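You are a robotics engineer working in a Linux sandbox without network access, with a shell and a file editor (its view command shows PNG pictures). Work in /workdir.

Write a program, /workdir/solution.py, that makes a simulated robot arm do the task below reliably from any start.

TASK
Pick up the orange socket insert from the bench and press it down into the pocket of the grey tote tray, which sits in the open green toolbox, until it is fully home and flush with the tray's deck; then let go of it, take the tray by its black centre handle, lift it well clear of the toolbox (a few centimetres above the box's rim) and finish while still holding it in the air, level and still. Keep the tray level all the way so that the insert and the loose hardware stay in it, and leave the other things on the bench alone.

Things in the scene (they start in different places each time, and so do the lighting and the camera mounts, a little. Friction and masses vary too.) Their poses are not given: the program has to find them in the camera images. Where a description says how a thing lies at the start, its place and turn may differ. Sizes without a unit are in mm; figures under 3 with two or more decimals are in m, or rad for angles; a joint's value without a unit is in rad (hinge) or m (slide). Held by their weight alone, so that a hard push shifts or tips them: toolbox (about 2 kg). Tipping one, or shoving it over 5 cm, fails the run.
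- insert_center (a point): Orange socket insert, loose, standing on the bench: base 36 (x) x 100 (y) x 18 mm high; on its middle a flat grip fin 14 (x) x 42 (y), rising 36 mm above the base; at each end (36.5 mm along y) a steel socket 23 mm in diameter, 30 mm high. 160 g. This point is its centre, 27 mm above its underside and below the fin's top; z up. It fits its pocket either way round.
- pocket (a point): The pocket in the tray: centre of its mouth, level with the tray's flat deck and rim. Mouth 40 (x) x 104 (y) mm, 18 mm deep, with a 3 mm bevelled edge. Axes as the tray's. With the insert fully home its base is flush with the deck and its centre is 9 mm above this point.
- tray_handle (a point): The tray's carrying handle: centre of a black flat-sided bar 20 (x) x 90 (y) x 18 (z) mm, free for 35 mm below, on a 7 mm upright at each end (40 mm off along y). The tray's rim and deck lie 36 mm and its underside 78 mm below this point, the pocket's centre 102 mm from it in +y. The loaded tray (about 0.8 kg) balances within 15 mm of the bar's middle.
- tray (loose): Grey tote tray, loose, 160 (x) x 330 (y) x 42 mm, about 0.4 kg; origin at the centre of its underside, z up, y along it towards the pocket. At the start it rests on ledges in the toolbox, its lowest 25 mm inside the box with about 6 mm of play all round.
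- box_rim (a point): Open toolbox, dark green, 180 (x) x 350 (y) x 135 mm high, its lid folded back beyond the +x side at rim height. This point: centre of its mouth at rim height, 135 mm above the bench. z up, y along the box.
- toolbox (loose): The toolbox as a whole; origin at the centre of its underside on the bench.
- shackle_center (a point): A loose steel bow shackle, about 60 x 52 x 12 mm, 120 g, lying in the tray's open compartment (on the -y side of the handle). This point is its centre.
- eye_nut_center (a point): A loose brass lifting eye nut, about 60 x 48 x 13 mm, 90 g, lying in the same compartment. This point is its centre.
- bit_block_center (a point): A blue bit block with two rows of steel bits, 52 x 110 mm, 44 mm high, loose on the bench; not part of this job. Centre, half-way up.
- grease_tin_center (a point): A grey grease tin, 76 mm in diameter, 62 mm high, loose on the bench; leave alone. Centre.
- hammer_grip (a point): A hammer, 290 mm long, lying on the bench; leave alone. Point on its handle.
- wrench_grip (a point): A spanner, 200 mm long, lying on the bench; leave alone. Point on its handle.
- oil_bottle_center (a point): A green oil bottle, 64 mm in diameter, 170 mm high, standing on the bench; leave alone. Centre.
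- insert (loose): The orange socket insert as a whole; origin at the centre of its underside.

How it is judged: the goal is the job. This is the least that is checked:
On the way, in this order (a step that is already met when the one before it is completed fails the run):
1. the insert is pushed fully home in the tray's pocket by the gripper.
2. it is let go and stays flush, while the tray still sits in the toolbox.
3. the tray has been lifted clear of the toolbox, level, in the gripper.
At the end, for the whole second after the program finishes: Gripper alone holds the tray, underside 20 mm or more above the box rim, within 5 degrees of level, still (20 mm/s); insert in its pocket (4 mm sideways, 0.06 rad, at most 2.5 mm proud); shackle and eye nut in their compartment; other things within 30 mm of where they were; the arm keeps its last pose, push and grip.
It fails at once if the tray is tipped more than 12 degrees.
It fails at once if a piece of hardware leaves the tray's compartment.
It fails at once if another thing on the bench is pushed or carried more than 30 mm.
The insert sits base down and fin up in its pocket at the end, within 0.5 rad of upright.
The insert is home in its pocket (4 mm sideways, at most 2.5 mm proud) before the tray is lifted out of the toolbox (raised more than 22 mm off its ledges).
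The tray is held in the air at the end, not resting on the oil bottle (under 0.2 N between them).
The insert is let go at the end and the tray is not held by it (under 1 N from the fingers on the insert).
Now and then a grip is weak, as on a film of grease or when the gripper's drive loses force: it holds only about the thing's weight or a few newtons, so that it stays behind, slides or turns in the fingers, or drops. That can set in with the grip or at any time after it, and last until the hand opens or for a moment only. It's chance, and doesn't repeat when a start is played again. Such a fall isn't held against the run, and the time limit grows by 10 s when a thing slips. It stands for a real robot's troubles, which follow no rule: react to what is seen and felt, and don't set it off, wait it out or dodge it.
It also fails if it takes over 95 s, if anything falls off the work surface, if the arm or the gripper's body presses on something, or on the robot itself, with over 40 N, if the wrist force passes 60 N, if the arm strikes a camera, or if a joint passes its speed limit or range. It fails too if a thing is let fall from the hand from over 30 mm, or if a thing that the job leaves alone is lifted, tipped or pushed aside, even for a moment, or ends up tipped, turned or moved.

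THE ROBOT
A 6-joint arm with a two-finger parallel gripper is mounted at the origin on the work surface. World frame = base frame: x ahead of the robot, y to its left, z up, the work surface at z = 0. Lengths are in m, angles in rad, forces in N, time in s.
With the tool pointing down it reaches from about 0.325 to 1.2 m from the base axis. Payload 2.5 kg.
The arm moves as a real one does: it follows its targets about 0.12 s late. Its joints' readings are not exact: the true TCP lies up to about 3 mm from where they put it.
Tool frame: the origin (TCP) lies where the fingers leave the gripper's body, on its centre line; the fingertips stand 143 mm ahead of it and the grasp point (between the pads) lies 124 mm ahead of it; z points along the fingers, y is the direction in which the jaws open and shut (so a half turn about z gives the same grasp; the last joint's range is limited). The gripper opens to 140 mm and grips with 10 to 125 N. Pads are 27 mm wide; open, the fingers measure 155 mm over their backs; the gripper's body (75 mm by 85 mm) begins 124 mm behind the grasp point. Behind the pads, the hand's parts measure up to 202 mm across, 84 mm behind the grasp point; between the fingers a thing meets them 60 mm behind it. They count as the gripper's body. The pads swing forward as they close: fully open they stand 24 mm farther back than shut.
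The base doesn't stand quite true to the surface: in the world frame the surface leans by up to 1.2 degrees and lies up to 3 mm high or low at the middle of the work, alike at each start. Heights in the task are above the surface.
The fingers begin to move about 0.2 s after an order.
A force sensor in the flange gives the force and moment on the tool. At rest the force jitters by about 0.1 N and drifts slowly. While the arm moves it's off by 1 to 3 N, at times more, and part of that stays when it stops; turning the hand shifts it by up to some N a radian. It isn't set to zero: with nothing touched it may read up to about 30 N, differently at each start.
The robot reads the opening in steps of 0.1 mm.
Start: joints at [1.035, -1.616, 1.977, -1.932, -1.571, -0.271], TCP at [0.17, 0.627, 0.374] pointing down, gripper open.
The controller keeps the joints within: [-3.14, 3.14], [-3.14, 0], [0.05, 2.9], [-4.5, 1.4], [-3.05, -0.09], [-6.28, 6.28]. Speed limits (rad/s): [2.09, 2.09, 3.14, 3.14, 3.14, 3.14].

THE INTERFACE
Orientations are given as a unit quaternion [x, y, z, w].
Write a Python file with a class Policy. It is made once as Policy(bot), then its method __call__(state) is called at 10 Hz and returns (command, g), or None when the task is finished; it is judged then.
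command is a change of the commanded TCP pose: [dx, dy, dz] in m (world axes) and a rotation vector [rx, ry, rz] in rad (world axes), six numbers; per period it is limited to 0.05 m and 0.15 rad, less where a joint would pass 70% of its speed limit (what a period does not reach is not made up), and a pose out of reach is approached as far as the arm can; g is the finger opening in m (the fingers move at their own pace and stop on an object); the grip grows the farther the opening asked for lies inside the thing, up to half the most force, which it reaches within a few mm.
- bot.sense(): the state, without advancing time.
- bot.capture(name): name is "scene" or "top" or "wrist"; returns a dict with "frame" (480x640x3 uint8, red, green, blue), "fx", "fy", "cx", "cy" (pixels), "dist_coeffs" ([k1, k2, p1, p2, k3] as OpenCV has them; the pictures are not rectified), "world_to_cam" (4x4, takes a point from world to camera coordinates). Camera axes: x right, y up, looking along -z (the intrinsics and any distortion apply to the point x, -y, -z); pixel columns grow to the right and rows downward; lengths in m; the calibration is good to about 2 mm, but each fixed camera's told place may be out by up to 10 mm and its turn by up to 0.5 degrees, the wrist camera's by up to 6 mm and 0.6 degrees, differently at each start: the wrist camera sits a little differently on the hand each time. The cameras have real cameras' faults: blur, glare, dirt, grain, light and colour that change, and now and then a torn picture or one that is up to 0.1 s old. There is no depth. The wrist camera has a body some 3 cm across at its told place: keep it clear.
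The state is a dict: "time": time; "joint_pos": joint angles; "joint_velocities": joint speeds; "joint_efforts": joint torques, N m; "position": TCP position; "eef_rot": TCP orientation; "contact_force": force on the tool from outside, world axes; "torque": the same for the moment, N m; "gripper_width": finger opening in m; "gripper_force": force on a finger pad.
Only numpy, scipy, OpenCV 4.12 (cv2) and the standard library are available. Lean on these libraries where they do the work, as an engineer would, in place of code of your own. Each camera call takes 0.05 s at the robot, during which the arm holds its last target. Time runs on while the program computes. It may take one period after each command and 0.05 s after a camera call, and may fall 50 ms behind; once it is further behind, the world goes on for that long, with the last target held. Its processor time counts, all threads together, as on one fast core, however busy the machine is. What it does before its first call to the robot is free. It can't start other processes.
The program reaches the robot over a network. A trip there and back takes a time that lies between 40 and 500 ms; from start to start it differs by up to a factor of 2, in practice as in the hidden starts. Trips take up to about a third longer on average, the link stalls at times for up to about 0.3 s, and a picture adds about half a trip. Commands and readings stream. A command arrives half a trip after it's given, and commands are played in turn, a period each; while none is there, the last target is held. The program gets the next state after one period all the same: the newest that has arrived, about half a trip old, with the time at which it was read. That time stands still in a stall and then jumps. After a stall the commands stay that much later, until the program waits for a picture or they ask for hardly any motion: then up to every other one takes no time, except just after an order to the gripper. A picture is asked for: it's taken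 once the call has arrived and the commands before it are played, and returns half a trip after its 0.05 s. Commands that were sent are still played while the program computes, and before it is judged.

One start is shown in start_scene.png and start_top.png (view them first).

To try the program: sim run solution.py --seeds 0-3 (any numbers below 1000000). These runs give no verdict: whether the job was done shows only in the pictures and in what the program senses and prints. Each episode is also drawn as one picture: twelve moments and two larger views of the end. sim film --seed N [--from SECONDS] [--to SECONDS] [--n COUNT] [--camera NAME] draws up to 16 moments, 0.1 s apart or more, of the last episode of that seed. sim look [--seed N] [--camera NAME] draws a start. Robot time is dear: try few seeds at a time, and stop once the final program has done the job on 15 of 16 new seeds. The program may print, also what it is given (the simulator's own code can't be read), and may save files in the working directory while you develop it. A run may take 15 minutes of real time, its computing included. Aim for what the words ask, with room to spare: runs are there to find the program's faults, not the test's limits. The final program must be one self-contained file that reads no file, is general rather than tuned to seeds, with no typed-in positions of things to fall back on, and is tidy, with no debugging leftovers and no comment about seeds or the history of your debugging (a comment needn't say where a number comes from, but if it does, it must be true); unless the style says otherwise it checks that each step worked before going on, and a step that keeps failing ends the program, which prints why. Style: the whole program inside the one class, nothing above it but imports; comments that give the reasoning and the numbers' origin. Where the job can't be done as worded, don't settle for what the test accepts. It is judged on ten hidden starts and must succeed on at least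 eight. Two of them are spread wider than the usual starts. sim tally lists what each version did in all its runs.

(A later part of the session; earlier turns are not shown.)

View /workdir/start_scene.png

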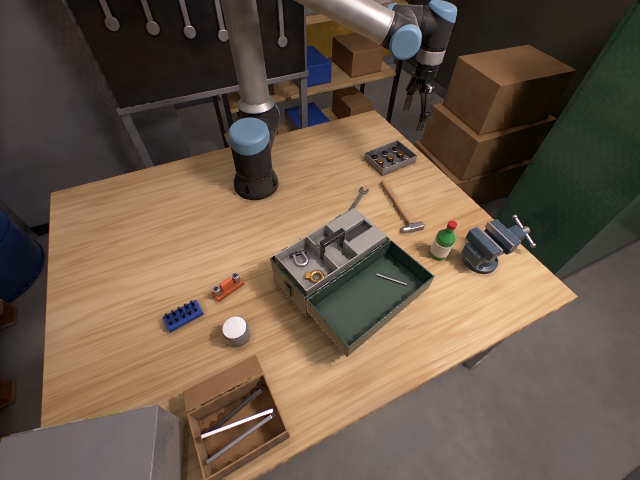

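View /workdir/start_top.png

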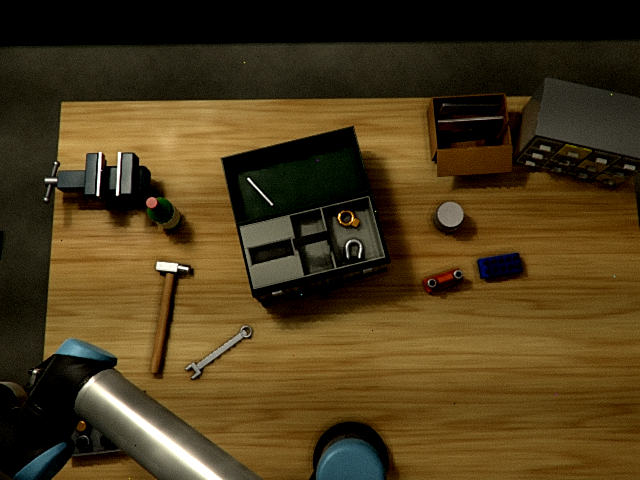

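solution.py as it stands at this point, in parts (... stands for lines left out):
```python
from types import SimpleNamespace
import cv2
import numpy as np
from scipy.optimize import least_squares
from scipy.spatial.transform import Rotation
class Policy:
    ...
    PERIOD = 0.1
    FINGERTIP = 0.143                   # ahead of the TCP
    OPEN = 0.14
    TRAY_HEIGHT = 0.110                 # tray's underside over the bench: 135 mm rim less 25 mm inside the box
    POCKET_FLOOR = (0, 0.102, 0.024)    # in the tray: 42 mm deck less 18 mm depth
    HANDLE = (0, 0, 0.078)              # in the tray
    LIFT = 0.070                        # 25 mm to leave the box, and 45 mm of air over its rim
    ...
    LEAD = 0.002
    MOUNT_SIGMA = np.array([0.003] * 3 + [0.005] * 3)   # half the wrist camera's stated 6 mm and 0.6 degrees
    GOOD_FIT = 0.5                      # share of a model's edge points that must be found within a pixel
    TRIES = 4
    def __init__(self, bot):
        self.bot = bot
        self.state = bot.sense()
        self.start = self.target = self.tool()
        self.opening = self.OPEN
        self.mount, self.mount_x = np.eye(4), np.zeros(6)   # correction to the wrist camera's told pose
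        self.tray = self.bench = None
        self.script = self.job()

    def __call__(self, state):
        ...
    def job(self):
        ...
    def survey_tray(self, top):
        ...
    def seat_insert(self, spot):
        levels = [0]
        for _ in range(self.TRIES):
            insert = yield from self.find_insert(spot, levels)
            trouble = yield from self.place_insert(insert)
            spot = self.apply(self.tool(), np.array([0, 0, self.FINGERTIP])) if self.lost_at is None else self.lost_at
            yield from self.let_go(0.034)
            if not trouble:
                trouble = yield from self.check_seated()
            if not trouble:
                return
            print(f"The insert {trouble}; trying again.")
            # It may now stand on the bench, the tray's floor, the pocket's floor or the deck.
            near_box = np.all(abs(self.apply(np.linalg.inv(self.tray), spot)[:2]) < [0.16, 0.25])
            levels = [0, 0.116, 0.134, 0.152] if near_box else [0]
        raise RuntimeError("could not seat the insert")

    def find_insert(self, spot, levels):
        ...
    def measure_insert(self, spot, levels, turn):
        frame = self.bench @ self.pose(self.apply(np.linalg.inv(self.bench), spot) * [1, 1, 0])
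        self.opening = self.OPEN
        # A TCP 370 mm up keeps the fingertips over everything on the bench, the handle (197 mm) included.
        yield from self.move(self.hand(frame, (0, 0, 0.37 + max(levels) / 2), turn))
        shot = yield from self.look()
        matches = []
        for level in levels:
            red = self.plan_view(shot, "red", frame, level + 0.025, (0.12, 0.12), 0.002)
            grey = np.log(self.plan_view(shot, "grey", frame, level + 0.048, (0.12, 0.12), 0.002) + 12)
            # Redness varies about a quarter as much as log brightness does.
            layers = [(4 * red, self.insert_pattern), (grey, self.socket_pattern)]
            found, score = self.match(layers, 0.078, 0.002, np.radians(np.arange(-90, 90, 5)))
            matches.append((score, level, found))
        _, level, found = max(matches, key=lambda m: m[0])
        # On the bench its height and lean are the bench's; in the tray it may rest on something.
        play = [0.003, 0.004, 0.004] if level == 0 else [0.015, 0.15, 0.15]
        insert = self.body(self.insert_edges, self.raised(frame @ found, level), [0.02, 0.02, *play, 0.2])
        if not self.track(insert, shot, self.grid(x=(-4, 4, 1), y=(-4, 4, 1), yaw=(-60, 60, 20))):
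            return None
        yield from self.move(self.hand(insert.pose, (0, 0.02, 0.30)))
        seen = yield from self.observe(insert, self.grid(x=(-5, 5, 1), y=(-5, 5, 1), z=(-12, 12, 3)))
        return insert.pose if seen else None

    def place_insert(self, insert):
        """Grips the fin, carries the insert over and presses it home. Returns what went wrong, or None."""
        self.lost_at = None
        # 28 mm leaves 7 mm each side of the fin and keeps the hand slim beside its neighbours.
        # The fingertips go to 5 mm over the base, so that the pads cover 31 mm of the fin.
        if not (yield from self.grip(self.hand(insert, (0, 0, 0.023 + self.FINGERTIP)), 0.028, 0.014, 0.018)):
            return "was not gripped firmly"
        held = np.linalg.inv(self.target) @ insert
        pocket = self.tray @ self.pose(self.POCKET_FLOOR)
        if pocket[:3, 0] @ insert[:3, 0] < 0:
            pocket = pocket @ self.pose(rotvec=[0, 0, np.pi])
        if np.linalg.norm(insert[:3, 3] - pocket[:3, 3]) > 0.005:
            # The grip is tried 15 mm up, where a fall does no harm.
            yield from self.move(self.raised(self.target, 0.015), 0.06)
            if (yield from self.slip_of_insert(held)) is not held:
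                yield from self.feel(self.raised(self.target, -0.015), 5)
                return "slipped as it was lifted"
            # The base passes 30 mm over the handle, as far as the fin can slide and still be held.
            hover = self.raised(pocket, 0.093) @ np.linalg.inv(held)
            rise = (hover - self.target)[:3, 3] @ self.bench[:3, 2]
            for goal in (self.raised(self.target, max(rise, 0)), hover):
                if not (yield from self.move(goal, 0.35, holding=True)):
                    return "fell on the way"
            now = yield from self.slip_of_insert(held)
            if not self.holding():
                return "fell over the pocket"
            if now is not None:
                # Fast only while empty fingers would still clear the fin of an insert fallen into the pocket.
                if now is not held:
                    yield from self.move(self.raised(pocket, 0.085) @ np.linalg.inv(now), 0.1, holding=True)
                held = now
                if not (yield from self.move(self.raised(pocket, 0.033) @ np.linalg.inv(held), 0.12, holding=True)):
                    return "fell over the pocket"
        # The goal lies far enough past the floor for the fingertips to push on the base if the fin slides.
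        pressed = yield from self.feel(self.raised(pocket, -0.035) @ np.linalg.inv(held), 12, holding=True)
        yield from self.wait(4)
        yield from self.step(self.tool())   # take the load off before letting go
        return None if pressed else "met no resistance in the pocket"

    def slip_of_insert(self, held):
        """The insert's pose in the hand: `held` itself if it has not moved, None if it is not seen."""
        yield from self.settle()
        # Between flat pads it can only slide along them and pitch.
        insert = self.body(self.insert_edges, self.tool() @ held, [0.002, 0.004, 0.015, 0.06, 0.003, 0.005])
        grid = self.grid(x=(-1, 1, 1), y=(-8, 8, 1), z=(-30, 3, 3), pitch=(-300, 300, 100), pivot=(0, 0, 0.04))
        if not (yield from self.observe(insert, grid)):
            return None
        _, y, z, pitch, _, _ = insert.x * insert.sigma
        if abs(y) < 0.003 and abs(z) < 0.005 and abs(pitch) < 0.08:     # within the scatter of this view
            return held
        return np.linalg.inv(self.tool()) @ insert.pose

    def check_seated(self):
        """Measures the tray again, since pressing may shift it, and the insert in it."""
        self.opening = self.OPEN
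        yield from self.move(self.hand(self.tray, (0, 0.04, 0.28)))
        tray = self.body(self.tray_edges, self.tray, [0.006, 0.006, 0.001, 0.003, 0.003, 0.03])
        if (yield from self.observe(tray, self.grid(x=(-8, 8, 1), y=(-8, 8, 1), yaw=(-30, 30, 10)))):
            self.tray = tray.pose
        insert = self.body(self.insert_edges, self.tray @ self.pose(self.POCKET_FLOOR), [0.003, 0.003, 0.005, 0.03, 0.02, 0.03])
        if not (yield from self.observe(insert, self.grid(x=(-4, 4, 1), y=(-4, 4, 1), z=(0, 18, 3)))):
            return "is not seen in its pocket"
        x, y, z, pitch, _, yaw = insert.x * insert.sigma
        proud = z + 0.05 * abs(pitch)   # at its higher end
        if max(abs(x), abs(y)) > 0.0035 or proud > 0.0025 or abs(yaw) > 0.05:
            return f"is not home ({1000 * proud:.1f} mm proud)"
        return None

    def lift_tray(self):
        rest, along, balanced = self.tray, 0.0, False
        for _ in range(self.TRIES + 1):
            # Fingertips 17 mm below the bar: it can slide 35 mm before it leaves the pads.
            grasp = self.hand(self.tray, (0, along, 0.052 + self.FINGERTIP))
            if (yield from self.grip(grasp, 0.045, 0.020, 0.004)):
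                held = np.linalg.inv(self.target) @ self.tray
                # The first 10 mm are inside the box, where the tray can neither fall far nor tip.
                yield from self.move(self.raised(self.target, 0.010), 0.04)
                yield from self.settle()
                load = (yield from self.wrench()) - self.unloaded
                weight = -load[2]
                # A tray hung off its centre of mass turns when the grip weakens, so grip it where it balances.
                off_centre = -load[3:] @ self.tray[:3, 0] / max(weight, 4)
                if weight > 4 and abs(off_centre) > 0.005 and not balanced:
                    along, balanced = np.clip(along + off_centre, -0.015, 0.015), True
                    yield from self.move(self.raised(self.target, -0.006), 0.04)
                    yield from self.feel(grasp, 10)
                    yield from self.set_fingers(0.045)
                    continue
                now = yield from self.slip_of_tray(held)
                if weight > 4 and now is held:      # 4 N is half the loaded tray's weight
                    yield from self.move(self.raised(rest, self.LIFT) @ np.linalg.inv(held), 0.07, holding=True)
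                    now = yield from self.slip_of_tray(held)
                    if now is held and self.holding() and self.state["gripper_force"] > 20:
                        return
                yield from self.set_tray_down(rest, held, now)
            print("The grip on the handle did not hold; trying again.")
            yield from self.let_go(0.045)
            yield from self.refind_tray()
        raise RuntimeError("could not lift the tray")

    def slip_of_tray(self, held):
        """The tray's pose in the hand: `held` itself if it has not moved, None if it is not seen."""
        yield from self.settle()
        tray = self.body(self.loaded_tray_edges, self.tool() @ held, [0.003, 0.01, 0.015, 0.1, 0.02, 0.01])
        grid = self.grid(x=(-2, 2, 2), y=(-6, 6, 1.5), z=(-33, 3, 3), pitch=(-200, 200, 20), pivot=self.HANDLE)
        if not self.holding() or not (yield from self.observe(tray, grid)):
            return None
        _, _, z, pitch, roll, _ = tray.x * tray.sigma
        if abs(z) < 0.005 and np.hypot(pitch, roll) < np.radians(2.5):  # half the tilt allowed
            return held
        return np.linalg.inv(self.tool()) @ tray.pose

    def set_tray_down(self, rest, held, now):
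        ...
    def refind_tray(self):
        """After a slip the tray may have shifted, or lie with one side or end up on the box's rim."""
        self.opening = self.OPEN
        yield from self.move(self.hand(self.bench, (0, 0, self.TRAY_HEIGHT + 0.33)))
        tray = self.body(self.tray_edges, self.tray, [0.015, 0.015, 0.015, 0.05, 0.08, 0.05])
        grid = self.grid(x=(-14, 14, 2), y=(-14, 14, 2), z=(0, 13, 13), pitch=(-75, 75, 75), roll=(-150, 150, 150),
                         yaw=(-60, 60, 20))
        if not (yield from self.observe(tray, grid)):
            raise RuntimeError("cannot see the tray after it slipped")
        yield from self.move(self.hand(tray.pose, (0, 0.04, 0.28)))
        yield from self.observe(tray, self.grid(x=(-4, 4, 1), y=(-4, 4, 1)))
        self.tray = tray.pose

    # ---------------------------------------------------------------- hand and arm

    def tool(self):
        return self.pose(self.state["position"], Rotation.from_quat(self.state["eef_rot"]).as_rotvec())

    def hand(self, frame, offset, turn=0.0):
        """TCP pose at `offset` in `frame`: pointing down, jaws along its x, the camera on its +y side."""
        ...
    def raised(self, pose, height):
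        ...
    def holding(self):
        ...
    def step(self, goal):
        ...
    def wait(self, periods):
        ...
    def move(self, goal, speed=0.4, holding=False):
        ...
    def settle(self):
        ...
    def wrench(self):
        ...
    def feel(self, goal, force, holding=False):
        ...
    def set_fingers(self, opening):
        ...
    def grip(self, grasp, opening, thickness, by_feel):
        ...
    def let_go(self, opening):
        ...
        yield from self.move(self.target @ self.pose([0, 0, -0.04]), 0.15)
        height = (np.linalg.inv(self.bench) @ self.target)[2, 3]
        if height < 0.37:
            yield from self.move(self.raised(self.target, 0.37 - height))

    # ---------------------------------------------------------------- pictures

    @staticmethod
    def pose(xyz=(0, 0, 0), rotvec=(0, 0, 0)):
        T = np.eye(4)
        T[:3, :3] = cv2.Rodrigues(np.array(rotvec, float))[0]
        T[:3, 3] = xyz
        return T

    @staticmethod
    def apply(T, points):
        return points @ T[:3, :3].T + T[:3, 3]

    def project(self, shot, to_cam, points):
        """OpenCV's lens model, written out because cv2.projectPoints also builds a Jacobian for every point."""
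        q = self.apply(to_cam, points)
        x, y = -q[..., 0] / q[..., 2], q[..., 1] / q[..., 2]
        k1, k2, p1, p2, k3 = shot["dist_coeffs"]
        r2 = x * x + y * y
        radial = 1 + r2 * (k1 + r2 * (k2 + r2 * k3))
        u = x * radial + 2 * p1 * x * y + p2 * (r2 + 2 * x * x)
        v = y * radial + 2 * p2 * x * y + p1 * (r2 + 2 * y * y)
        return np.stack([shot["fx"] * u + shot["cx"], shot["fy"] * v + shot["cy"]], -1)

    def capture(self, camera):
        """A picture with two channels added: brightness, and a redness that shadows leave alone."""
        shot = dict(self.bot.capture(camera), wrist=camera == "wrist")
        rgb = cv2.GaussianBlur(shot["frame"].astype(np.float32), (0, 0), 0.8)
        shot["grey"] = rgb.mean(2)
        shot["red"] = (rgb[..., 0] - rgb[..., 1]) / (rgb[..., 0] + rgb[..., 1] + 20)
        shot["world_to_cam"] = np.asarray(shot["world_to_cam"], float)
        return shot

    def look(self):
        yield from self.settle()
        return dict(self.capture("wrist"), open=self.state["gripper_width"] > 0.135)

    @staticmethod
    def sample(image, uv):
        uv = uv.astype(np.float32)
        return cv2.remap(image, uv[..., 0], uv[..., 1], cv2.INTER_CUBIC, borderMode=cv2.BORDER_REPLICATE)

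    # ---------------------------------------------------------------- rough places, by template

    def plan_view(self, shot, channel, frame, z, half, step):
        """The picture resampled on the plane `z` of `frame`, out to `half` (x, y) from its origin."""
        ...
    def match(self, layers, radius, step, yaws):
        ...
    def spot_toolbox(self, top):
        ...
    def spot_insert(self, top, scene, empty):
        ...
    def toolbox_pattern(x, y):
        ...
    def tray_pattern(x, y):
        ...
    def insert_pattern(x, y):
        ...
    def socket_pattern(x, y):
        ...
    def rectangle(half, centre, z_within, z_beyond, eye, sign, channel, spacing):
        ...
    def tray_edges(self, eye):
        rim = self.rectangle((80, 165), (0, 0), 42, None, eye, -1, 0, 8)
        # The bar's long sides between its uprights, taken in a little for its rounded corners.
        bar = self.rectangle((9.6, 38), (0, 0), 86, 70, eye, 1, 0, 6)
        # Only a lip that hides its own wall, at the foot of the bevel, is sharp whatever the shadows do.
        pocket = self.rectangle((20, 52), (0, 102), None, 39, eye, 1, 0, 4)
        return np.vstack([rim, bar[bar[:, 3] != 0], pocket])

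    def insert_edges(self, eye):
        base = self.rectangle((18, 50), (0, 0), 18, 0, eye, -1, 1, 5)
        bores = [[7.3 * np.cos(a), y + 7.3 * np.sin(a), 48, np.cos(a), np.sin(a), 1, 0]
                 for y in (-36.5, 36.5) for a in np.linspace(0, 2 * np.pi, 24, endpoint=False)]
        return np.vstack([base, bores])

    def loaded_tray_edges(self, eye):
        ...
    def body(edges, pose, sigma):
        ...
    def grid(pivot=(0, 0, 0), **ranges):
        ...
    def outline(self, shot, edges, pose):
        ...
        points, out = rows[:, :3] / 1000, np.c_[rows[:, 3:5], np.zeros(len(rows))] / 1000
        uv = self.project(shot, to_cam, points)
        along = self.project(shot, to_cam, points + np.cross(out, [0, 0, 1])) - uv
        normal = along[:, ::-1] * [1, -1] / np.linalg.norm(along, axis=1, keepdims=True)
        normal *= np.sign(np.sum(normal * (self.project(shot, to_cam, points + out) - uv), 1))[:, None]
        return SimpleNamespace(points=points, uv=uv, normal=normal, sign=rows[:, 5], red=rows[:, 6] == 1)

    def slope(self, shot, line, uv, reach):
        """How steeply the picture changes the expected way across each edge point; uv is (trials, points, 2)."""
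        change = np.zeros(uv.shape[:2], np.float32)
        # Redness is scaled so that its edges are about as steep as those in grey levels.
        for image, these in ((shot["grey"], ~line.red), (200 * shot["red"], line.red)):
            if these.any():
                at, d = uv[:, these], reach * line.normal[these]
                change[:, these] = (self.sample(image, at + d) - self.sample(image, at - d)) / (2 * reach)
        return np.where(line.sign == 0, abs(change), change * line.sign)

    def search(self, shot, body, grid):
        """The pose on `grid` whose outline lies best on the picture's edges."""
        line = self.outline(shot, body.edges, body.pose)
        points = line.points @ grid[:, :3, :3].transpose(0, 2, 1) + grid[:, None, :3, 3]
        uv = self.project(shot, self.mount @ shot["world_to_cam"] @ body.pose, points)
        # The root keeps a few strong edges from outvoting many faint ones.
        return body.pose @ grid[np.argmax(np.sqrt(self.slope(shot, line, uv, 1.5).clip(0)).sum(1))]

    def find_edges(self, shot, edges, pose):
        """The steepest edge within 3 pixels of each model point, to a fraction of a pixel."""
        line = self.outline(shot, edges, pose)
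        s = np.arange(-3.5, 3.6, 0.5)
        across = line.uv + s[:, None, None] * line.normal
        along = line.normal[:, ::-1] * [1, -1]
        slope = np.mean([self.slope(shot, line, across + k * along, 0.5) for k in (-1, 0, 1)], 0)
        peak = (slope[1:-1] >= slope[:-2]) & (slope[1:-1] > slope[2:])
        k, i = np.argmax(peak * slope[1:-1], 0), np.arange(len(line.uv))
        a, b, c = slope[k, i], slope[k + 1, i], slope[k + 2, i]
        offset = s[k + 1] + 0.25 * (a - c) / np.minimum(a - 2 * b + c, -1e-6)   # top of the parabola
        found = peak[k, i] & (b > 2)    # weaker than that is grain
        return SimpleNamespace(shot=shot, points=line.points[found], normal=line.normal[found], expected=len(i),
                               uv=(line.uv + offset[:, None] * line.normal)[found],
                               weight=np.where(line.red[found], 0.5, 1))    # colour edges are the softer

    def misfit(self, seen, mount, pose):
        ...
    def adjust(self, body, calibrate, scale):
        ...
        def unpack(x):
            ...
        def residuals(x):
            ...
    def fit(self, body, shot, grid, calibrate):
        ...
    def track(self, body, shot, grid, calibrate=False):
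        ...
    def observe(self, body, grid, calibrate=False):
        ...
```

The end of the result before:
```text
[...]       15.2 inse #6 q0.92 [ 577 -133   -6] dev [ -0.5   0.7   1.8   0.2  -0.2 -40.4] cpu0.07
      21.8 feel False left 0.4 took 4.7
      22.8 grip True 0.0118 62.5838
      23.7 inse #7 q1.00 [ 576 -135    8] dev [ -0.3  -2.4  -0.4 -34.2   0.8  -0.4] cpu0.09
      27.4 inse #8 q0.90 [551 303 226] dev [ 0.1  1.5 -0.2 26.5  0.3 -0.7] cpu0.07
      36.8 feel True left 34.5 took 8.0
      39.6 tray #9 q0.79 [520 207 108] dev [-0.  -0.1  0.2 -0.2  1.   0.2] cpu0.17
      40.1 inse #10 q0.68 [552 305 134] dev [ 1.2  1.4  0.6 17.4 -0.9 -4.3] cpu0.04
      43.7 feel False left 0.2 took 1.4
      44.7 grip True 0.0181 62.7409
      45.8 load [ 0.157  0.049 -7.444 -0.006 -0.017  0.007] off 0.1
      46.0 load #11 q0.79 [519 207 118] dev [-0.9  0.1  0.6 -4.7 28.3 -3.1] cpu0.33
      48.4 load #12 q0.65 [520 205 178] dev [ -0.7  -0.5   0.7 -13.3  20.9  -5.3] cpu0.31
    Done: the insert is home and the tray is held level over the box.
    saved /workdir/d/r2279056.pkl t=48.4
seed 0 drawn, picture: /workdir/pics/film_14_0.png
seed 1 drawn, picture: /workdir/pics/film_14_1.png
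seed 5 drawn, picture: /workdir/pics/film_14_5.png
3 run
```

```bash
cd /workdir; cat > crop.py <<'E'
import pickle,sys,cv2,numpy as np
o=[]
for a in sys.argv[1:]:
    f,i=a.split(':');d=pickle.load(open('d/r%s.pkl'%f,'rb'));i=int(i);K=2
    s=d['shots'][i];im=cv2.resize(s['frame'][...,::-1],None,fx=K,fy=K,interpolation=cv2.INTER_CUBIC)
    for f in d['fits']:
        if f['n']==i:
            for q,e in zip(f['uv'],f['r']): cv2.circle(im,tuple(((q+.5)*K-.5).round().astype(int).tolist()),1,(0,255,0) if abs(e)<1 else (0,0,255),-1)
    im=im[0:700,220:900].copy();cv2.putText(im,a,(5,20),0,.7,(255,0,255),2);o.append(im)
while len(o)%3:o.append(o[0]*0)
cv2.imwrite('d/a.png',np.vstack([np.hstack(o[i:i+3]) for i in range(0,len(o),3)]))
E
python3 crop.py 2285601:11 2285601:15 2285601:19 2284869:10 2284869:7 2279056:12
```

View /workdir/d/a.png

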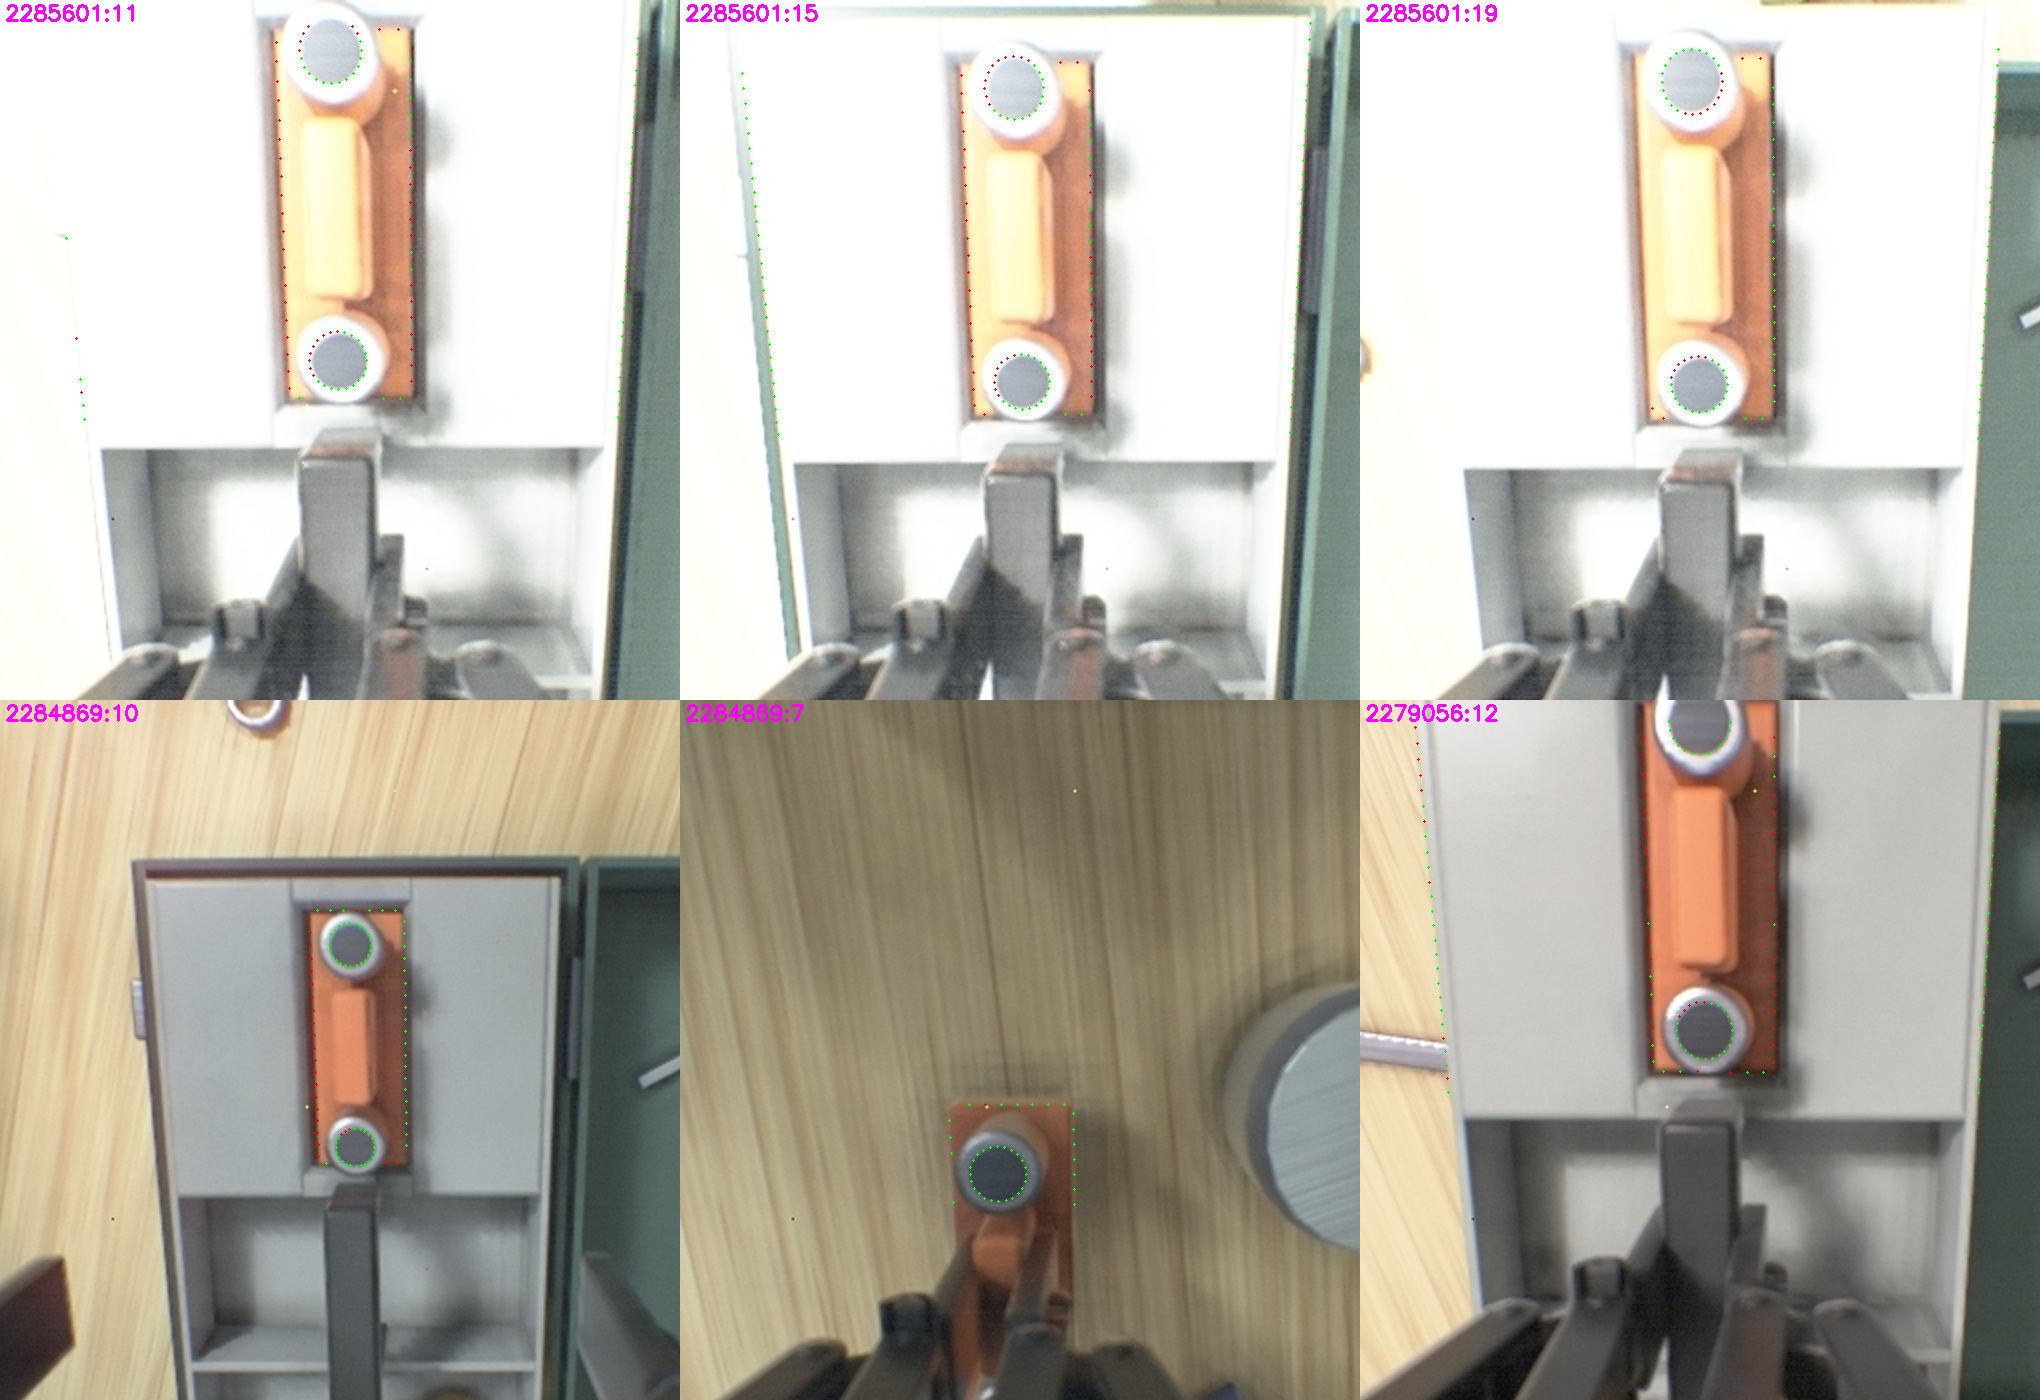

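```bash
cd /workdir; cat > off.py <<'E'
import pickle,numpy as np,cv2
from solution import Policy
np.set_printoptions(precision=1,suppress=True,linewidth=150)
class B:
    def capture(s,n): return s.k
def load(f):
    d=pickle.load(open('d/r%s.pkl'%f,'rb'));P=Policy.__new__(Policy);P.bot=B()
    def shot(i):
        P.bot.k=d['shots'][i];k=P.capture(d['shots'][i]['cam']);k['open']=k.get('open',k.get('w',0)>0.135);return k
    def setm(m):
        P.mount=m;P.mount_x=np.r_[m[:3,3],cv2.Rodrigues(m[:3,:3])[0].ravel()]/P.MOUNT_SIGMA
    return d,P,shot,setm
E
cat > t2.py <<'E'
from off import *
for f,ids in (('2285601',[10]),('2284869',[10,14,18,22]),('2279056',[10])):
    d,P,shot,setm=load(f)
    for F in d['fits']:
        setm(F['mount'])
        if F['n'] in ids:
            b=P.body(lambda e:(lambda r:r[r[:,6]==0])(P.insert_edges(e)),F['prior'],[.003,.003,.01,.003,.003,.03])
            q=P.fit(b,shot(F['n']),P.grid(x=(-4,4,1),y=(-4,4,1)),False);print(f,F['n'],q,b.x*b.sigma*1e3,np.median(P.misfit(b.seen[0],P.mount,b.pose)))
        if F['kind']=='tray_edges' and F['n'] in (9,13,14):
            e=lambda eye:np.array([[x,44,42,0,-1,-1,0] for x in np.r_[-68:-15:4,16:69:4]],float)
            s=P.find_edges(shot(F['n']),e,F['pose']);r=P.misfit(s,P.mount,F['pose']);print('   deck edge',len(r),np.median(r),r.std())
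E
python3 t2.py
```

```text
   deck edge 0 nan nan
2285601 10 0.9166666666666666 [ 0.4  0.5 -3.1 -0.1 -0.   0.2] 0.3338137351921988
   deck edge 0 nan nan
   deck edge 0 nan nan
   deck edge 1 -1.2666496145426758 0.0
2284869 10 0.9166666666666666 [ 1.5 -0.2 -0.1  0.   0.1  1.4] -0.10560562187413068
   deck edge 1 -1.4997628124407136 0.0
2284869 14 0.8958333333333334 [ 1.4 -0.2  0.2  0.1  0.1  9.9] -0.08508491559714812
2284869 18 0.8541666666666666 [ 1.1 -0.3  0.1  0.1  0.1 16.8] -0.08983973657038669
2284869 22 0.9375 [ 1.  -0.5 -0.8  0.   0.1 16.6] -0.051775515751610504
   deck edge 1 0.8522199678055382 0.0
2279056 10 0.8958333333333334 [ 1.1  0.6 -0.7 -0.1  0.1 -3.3] -0.04092119534711575
numpy/_core/fromnumeric.py:3860: RuntimeWarning: Mean of empty slice.
  return _methods._mean(a, axis=axis, dtype=dtype,
numpy/_core/_methods.py:144: RuntimeWarning: invalid value encountered in scalar divide
  ret = ret.dtype.type(ret / rcount)
numpy/_core/_methods.py:222: RuntimeWarning: Degrees of freedom <= 0 for slice
  ret = _var(a, axis=axis, dtype=dtype, out=out, ddof=ddof,
numpy/_core/_methods.py:180: RuntimeWarning: invalid value encountered in divide
  arrmean = um.true_divide(arrmean, div, out=arrmean,
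numpy/_core/_methods.py:214: RuntimeWarning: invalid value encountered in scalar divide
  ret = ret.dtype.type(ret / rcount)
```

```bash
cd /workdir; cat > t2.py <<'E'
from off import *
for f in ('2285601','2284869','2279056','224400'):
    d,P,shot,setm=load(f)
    for F in d['fits']:
        setm(F['mount'])
        if F['n'] in (2,9) and F['pose'][2,3]<.12 and F['n']!=2:
          for y in (36,38,40):
            e=lambda eye:np.array([[x,y,42,0,-1,-1,0] for x in np.r_[-68:-15:4,16:69:4]],float)
            s=P.find_edges(shot(F['n']),e,F['pose']);r=P.misfit(s,P.mount,F['pose']) if len(s.uv) else np.zeros(1);print(f,y,'deck edge',len(r),np.median(r).round(2),r.std().round(2))
E
python3 t2.py
```

```text
2285601 36 deck edge 25 2.2 0.18
2285601 38 deck edge 28 -0.08 0.38
2285601 40 deck edge 28 -2.4 0.39
2284869 36 deck edge 23 2.7 0.23
2284869 38 deck edge 28 0.5 0.51
2284869 40 deck edge 28 -1.82 0.5
2279056 36 deck edge 28 2.47 0.12
2279056 38 deck edge 28 0.17 0.12
2279056 40 deck edge 28 -2.14 0.12
```

```bash
cd /workdir; python3 - <<'E'
s=open('solution.py').read()
def rep(a,b):
    global s
    assert s.count(a)==1,(s.count(a),a)
    s=s.replace(a,b)
rep('''        self.tray = self.bench = None
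''','''        self.tray = self.bench = None       # poses, once measured
        self.seated = None                  # the insert's place in the tray, once home
        self.unloaded = None                # the wrist's readings just before the latest grip
        self.lost_at = None                 # where the hand was when it lost what it held
''')
rep('''        levels = [0]
        for _ in range(self.TRIES):
            insert = yield from self.find_insert(spot, levels)''','''        levels = [0]
        for _ in range(self.TRIES):
            insert = yield from self.find_insert(spot, levels)''')
rep('''            near_box = np.all(abs(self.apply(np.linalg.inv(self.tray), spot)[:2]) < [0.16, 0.25])
            levels = [0, 0.116, 0.134, 0.152] if near_box else [0]
        raise RuntimeError("could not seat the insert")
''','''            levels = [0, 0.116, 0.134, 0.152] if self.off_box(spot) < 0.1 else [0]
        raise RuntimeError("could not seat the insert")

    def off_box(self, point):
        """How far a point lies outside the toolbox, seen from above; 0 if it is over it."""
        return np.linalg.norm((abs(self.apply(np.linalg.inv(self.tray), point)[:2]) - [0.09, 0.175]).clip(0))
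''')
rep('''            matches.append((score, level, found))
        _, level, found = max(matches, key=lambda m: m[0])
''','''            if (level > 0) == (self.off_box((frame @ found)[:3, 3]) == 0):
                matches.append((score, level, found))
        if not matches:
            return None
        _, level, found = max(matches, key=lambda m: m[0])
''')
rep('''        if not (yield from self.grip(self.hand(insert, (0, 0, 0.023 + self.FINGERTIP)), 0.028, 0.014, 0.018)):
''','''        grasp = self.hand(insert, (0, 0, 0.023 + self.FINGERTIP))
        # The knuckles, up to 101 mm out from the TCP, end up below the box's rim: near the box, feel the way.
        by_feel = 0.02 if self.off_box(insert[:3, 3]) < 0.1 else 0.005
        if not (yield from self.grip(grasp, 0.028, 0.014, by_feel)):
''')
rep('''        if abs(y) < 0.003 and abs(z) < 0.005 and abs(pitch) < 0.08:     # within the scatter of this view
''','''        # Only one socket shows. A firmly held insert scatters by about 3 mm in height and 0.05 rad
        # in pitch in this view, but by only 1 mm lengthwise at the height of the pads.
        if abs(y - 0.04 * pitch) < 0.003 and abs(z) < 0.006 and abs(pitch) < 0.12:
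''')
a=s.index('        self.opening = self.OPEN\n        yield from self.move(self.hand(self.tray, (0, 0.04, 0.28)))');b=s.index('    def lift_tray')
s=s[:a]+'''        yield from self.refind_tray()
        # Only the bores count here: the gap round the base glows orange and blurs its outline.
        insert = self.body(self.bore_edges, self.tray @ self.pose(self.POCKET_FLOOR), [0.003, 0.003, 0.01, 0.003, 0.003, 0.03])
        if not (yield from self.observe(insert, self.grid(x=(-4, 4, 1), y=(-4, 4, 1), z=(0, 18, 3)))):
            return "is not seen in its pocket"
        x, y, z, _, _, yaw = insert.x * insert.sigma
        # With 2 mm of play it either sinks home or rides on the bevel, 15 mm up at one end or side, which
        # raises its middle by half that and throws the bores sideways. This view is good to about 3 mm in height.
        if max(abs(x), abs(y)) > 0.0035 or z > 0.0045 or abs(yaw) > 0.055:
            return "is not home"
        self.seated = np.linalg.inv(self.tray) @ insert.pose
        return None

'''+s[b:]
rep('''[0.003, 0.01, 0.015, 0.1, 0.02, 0.01])
        grid = self.grid(x=(-2, 2, 2), y=(-6, 6, 1.5), z=(-33, 3, 3), pitch=(-200, 200, 20), pivot=self.HANDLE)''','''[0.002, 0.01, 0.015, 0.1, 0.005, 0.01])
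        grid = self.grid(x=(-1, 1, 2), y=(-4, 4, 2), z=(-33, 3, 3), pitch=(-200, 200, 20), pivot=self.HANDLE)''')
a=s.index('        """After a slip the tray may have');b=s.index('    # ---------------------------------------------------------------- hand and arm')
s=s[:a]+'''        """Measures the tray afresh. After a fall it may even lie with a side or an end up on the box's rim."""
        self.opening = self.OPEN
        view = (0, 0.04, 0.28)      # shows the deck, the handle and both sockets
        yield from self.move(self.hand(self.tray, view))
        yield from self.set_fingers(self.OPEN)
        tray = self.body(self.tray_edges, self.tray, [0.006, 0.006, 0.001, 0.003, 0.003, 0.03])
        if not (yield from self.observe(tray, self.grid(x=(-10, 10, 1), y=(-10, 10, 1), yaw=(-30, 30, 15)))):
            yield from self.move(self.hand(self.bench, (0, 0, self.TRAY_HEIGHT + 0.33)))
            prior = self.raised(self.bench, self.TRAY_HEIGHT)
            tray = self.body(self.tray_edges, prior, [0.015, 0.015, 0.015, 0.05, 0.08, 0.05])
            # The rim is 25 mm above the ledges: 75 mrad over the tray's length, 150 over its width.
            grid = self.grid(x=(-15, 15, 2.5), y=(-15, 15, 2.5), z=(0, 13, 13), pitch=(-75, 75, 75),
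                             roll=(-150, 150, 150), yaw=(-60, 60, 30))
            if not (yield from self.observe(tray, grid)):
                raise RuntimeError("cannot see the tray any more")
            yield from self.move(self.hand(tray.pose, view))
            yield from self.observe(tray, self.grid(x=(-4, 4, 1), y=(-4, 4, 1)))
        self.tray = tray.pose

'''+s[b:]
a=s.index('    def insert_edges');b=s.index('    @staticmethod\n    def body(')
s=s[:a]+'''    @staticmethod
    def bore_edges(eye):
        return np.array([[7.3 * np.cos(a), y + 7.3 * np.sin(a), 48, np.cos(a), np.sin(a), 1, 0]
                         for y in (-36.5, 36.5) for a in np.linspace(0, 2 * np.pi, 24, endpoint=False)])

    def insert_edges(self, eye):
        return np.vstack([self.rectangle((18, 50), (0, 0), 18, 0, eye, -1, 1, 5), self.bore_edges(eye)])

    def loaded_tray_edges(self, eye):
        """What shows while the handle is held. The rim's background may be the dark box or the pale bench."""
        bores = self.bore_edges(eye)
        bores[:, :3] = 1000 * self.apply(self.seated, bores[:, :3] / 1000)
        # The deck ends 38 mm from the handle's centre (measured in pictures).
        deck = [[side * x, 38, 42, 0, -1, -1, 0] for side in (-1, 1) for x in range(24, 70, 4)]
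        rim = self.rectangle((80, 165), (0, 0), 42, None, eye, 0, 0, 8)
        return np.vstack([bores, deck, rim[rim[:, 1] > 38]])

'''+s[b:]
rep('''    def sample(image, uv):
        uv = uv.astype(np.float32)
        return cv2.remap(image, uv[..., 0], uv[..., 1], cv2.INTER_CUBIC, borderMode=cv2.BORDER_REPLICATE)''','''    def sample(image, uv, method=cv2.INTER_LINEAR):
        return cv2.remap(image, np.ascontiguousarray(uv, np.float32), None, method, borderMode=cv2.BORDER_REPLICATE)''')
rep("def slope(self, shot, line, uv, reach):","def slope(self, shot, line, uv, reach, method=cv2.INTER_LINEAR):")
rep("(self.sample(image, at + d) - self.sample(image, at - d))","(self.sample(image, at + d, method) - self.sample(image, at - d, method))")
rep("across + k * along, 0.5) for","across + k * along, 0.5, cv2.INTER_CUBIC) for")
rep('''        points = line.points @ grid[:, :3, :3].transpose(0, 2, 1) + grid[:, None, :3, 3]
        uv = self.project(shot, self.mount @ shot["world_to_cam"] @ body.pose, points)
''','''        trials = (self.mount @ shot["world_to_cam"] @ body.pose @ grid).astype(np.float32)
        uv = self.project(shot, trials, line.points.astype(np.float32))
''')
rep('''        return points @ T[:3, :3].T + T[:3, 3]
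''','''        """Points moved by a pose, or by each of a stack of poses."""
        shift = T[:3, 3] if T.ndim == 2 else T[:, None, :3, 3]
        return points @ np.swapaxes(T[..., :3, :3], -1, -2) + shift
''')
rep('k1, k2, p1, p2, k3 = shot["dist_coeffs"]','k1, k2, p1, p2, k3 = map(float, shot["dist_coeffs"])')
rep('''        """Measures the tray again, since pressing may shift it, and the insert in it."""''','''        """Measures the tray again, since pressing may shift it, and the insert in it. Returns what is wrong, or None."""''')
open('solution.py','w').write(s)
E
cat > t2.py <<'E'
from off import *
import time
for f in ('2285601','2279056'):
    d,P,shot,setm=load(f)
    for F in d['fits']:
        setm(F['mount'])
        if F['n']==9: tray=F['pose']
        if F['n']==10:
            b=P.body(P.bore_edges,F['prior'],[.003,.003,.01,.003,.003,.03]);P.fit(b,shot(10),P.grid(x=(-4,4,1),y=(-4,4,1)),False);P.seated=np.linalg.inv(tray)@b.pose
        if F['kind'][:4]=='load':
          for dz,dp in ((0,0),(.012,0),(0,.08),(.01,-.1)):
            t=time.process_time()
            pr=F['prior']@P.pose([0,0,.078+dz],[dp,0,0])@P.pose([0,0,-.078])
            b=P.body(P.loaded_tray_edges,pr,[0.002, 0.01, 0.015, 0.1, 0.005, 0.01])
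            q=P.fit(b,shot(F['n']),P.grid(x=(-1, 1, 2), y=(-4, 4, 2), z=(-33, 3, 3), pitch=(-200, 200, 20), pivot=P.HANDLE),False);print(f,F['n'],dz,dp,round(q,2),b.x*b.sigma*1e3,round(time.process_time()-t,2))
E
python3 t2.py
```

```text
2285601 11 0 0 0.72 [  0.5  -0.9   1.7 -13.8  -0.8   0.9] 0.11
2285601 11 0.012 0 0.72 [  0.5  -0.9 -10.3 -13.9  -0.7   0.9] 0.1
2285601 11 0 0.08 0.71 [  0.5  -7.    2.  -92.8  -0.8   1. ] 0.1
2285601 11 0.01 -0.1 0.71 [ 0.5  7.6 -7.8 85.1 -0.8  0.8] 0.1
2285601 12 0 0 0.74 [  0.6  -0.9   1.6 -13.2  -1.6   1.3] 0.1
2285601 12 0.012 0 0.74 [  0.6  -0.9 -10.4 -13.7  -1.5   1.2] 0.1
2285601 12 0 0.08 0.74 [  0.6  -7.    1.8 -92.4  -1.5   1.4] 0.1
2285601 12 0.01 -0.1 0.74 [ 0.6  7.7 -8.  85.6 -1.5  1. ] 0.1
2285601 15 0 0 0.86 [  0.8  -1.   -7.6 -13.   -3.6   2.3] 0.1
2285601 15 0.012 0 0.86 [  0.8  -1.  -19.6 -13.4  -3.7   2.3] 0.1
2285601 15 0 0.08 0.87 [  0.8  -7.8  -7.3 -92.6  -3.6   2.5] 0.1
2285601 15 0.01 -0.1 0.85 [  0.8   8.5 -17.1  85.9  -3.8   2.1] 0.12
2285601 18 0 0 0.76 [  0.8  -0.8   1.5 -12.6  -4.4   1.8] 0.09
2285601 18 0.012 0 0.76 [  0.8  -0.8 -10.4 -12.8  -4.5   1.8] 0.09
2285601 18 0 0.08 0.77 [  0.7  -6.9   1.8 -91.5  -4.1   2. ] 0.1
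2285601 18 0.01 -0.1 0.75 [ 0.7  7.7 -8.  86.4 -4.4  1.5] 0.11
2285601 19 0 0 0.67 [  0.6  -0.7   1.8 -10.6  -1.6   1.1] 0.1
2285601 19 0.012 0 0.65 [  0.6  -0.7 -10.2 -11.3  -1.6   1.1] 0.1
2285601 19 0 0.08 0.65 [  0.6  -6.8   2.  -89.6  -1.5   1.3] 0.1
2285601 19 0.01 -0.1 0.66 [ 0.6  7.8 -7.7 87.6 -1.8  0.9] 0.1
2279056 11 0 0 0.93 [-0.6 -0.1  0.3  1.2  6.4 -4. ] 0.08
2279056 11 0.012 0 0.93 [ -0.6  -0.1 -11.7   0.9   6.4  -4. ] 0.08
2279056 11 0 0.08 0.93 [ -0.6  -6.3   0.5 -78.5   6.4  -4.3] 0.08
2279056 11 0.01 -0.1 0.93 [ -0.6   8.6  -9.2 100.5   6.6  -3.7] 0.09
2279056 12 0 0 0.91 [-0.3 -0.3 -0.  -1.4  1.  -3.8] 0.08
2279056 12 0.012 0 0.91 [ -0.3  -0.3 -12.   -1.5   1.   -3.8] 0.08
2279056 12 0 0.08 0.91 [ -0.3  -6.5   0.2 -81.    0.9  -3.8] 0.08
2279056 12 0.01 -0.1 0.91 [-0.3  8.5 -9.6 98.2  1.1 -3.7] 0.09
```

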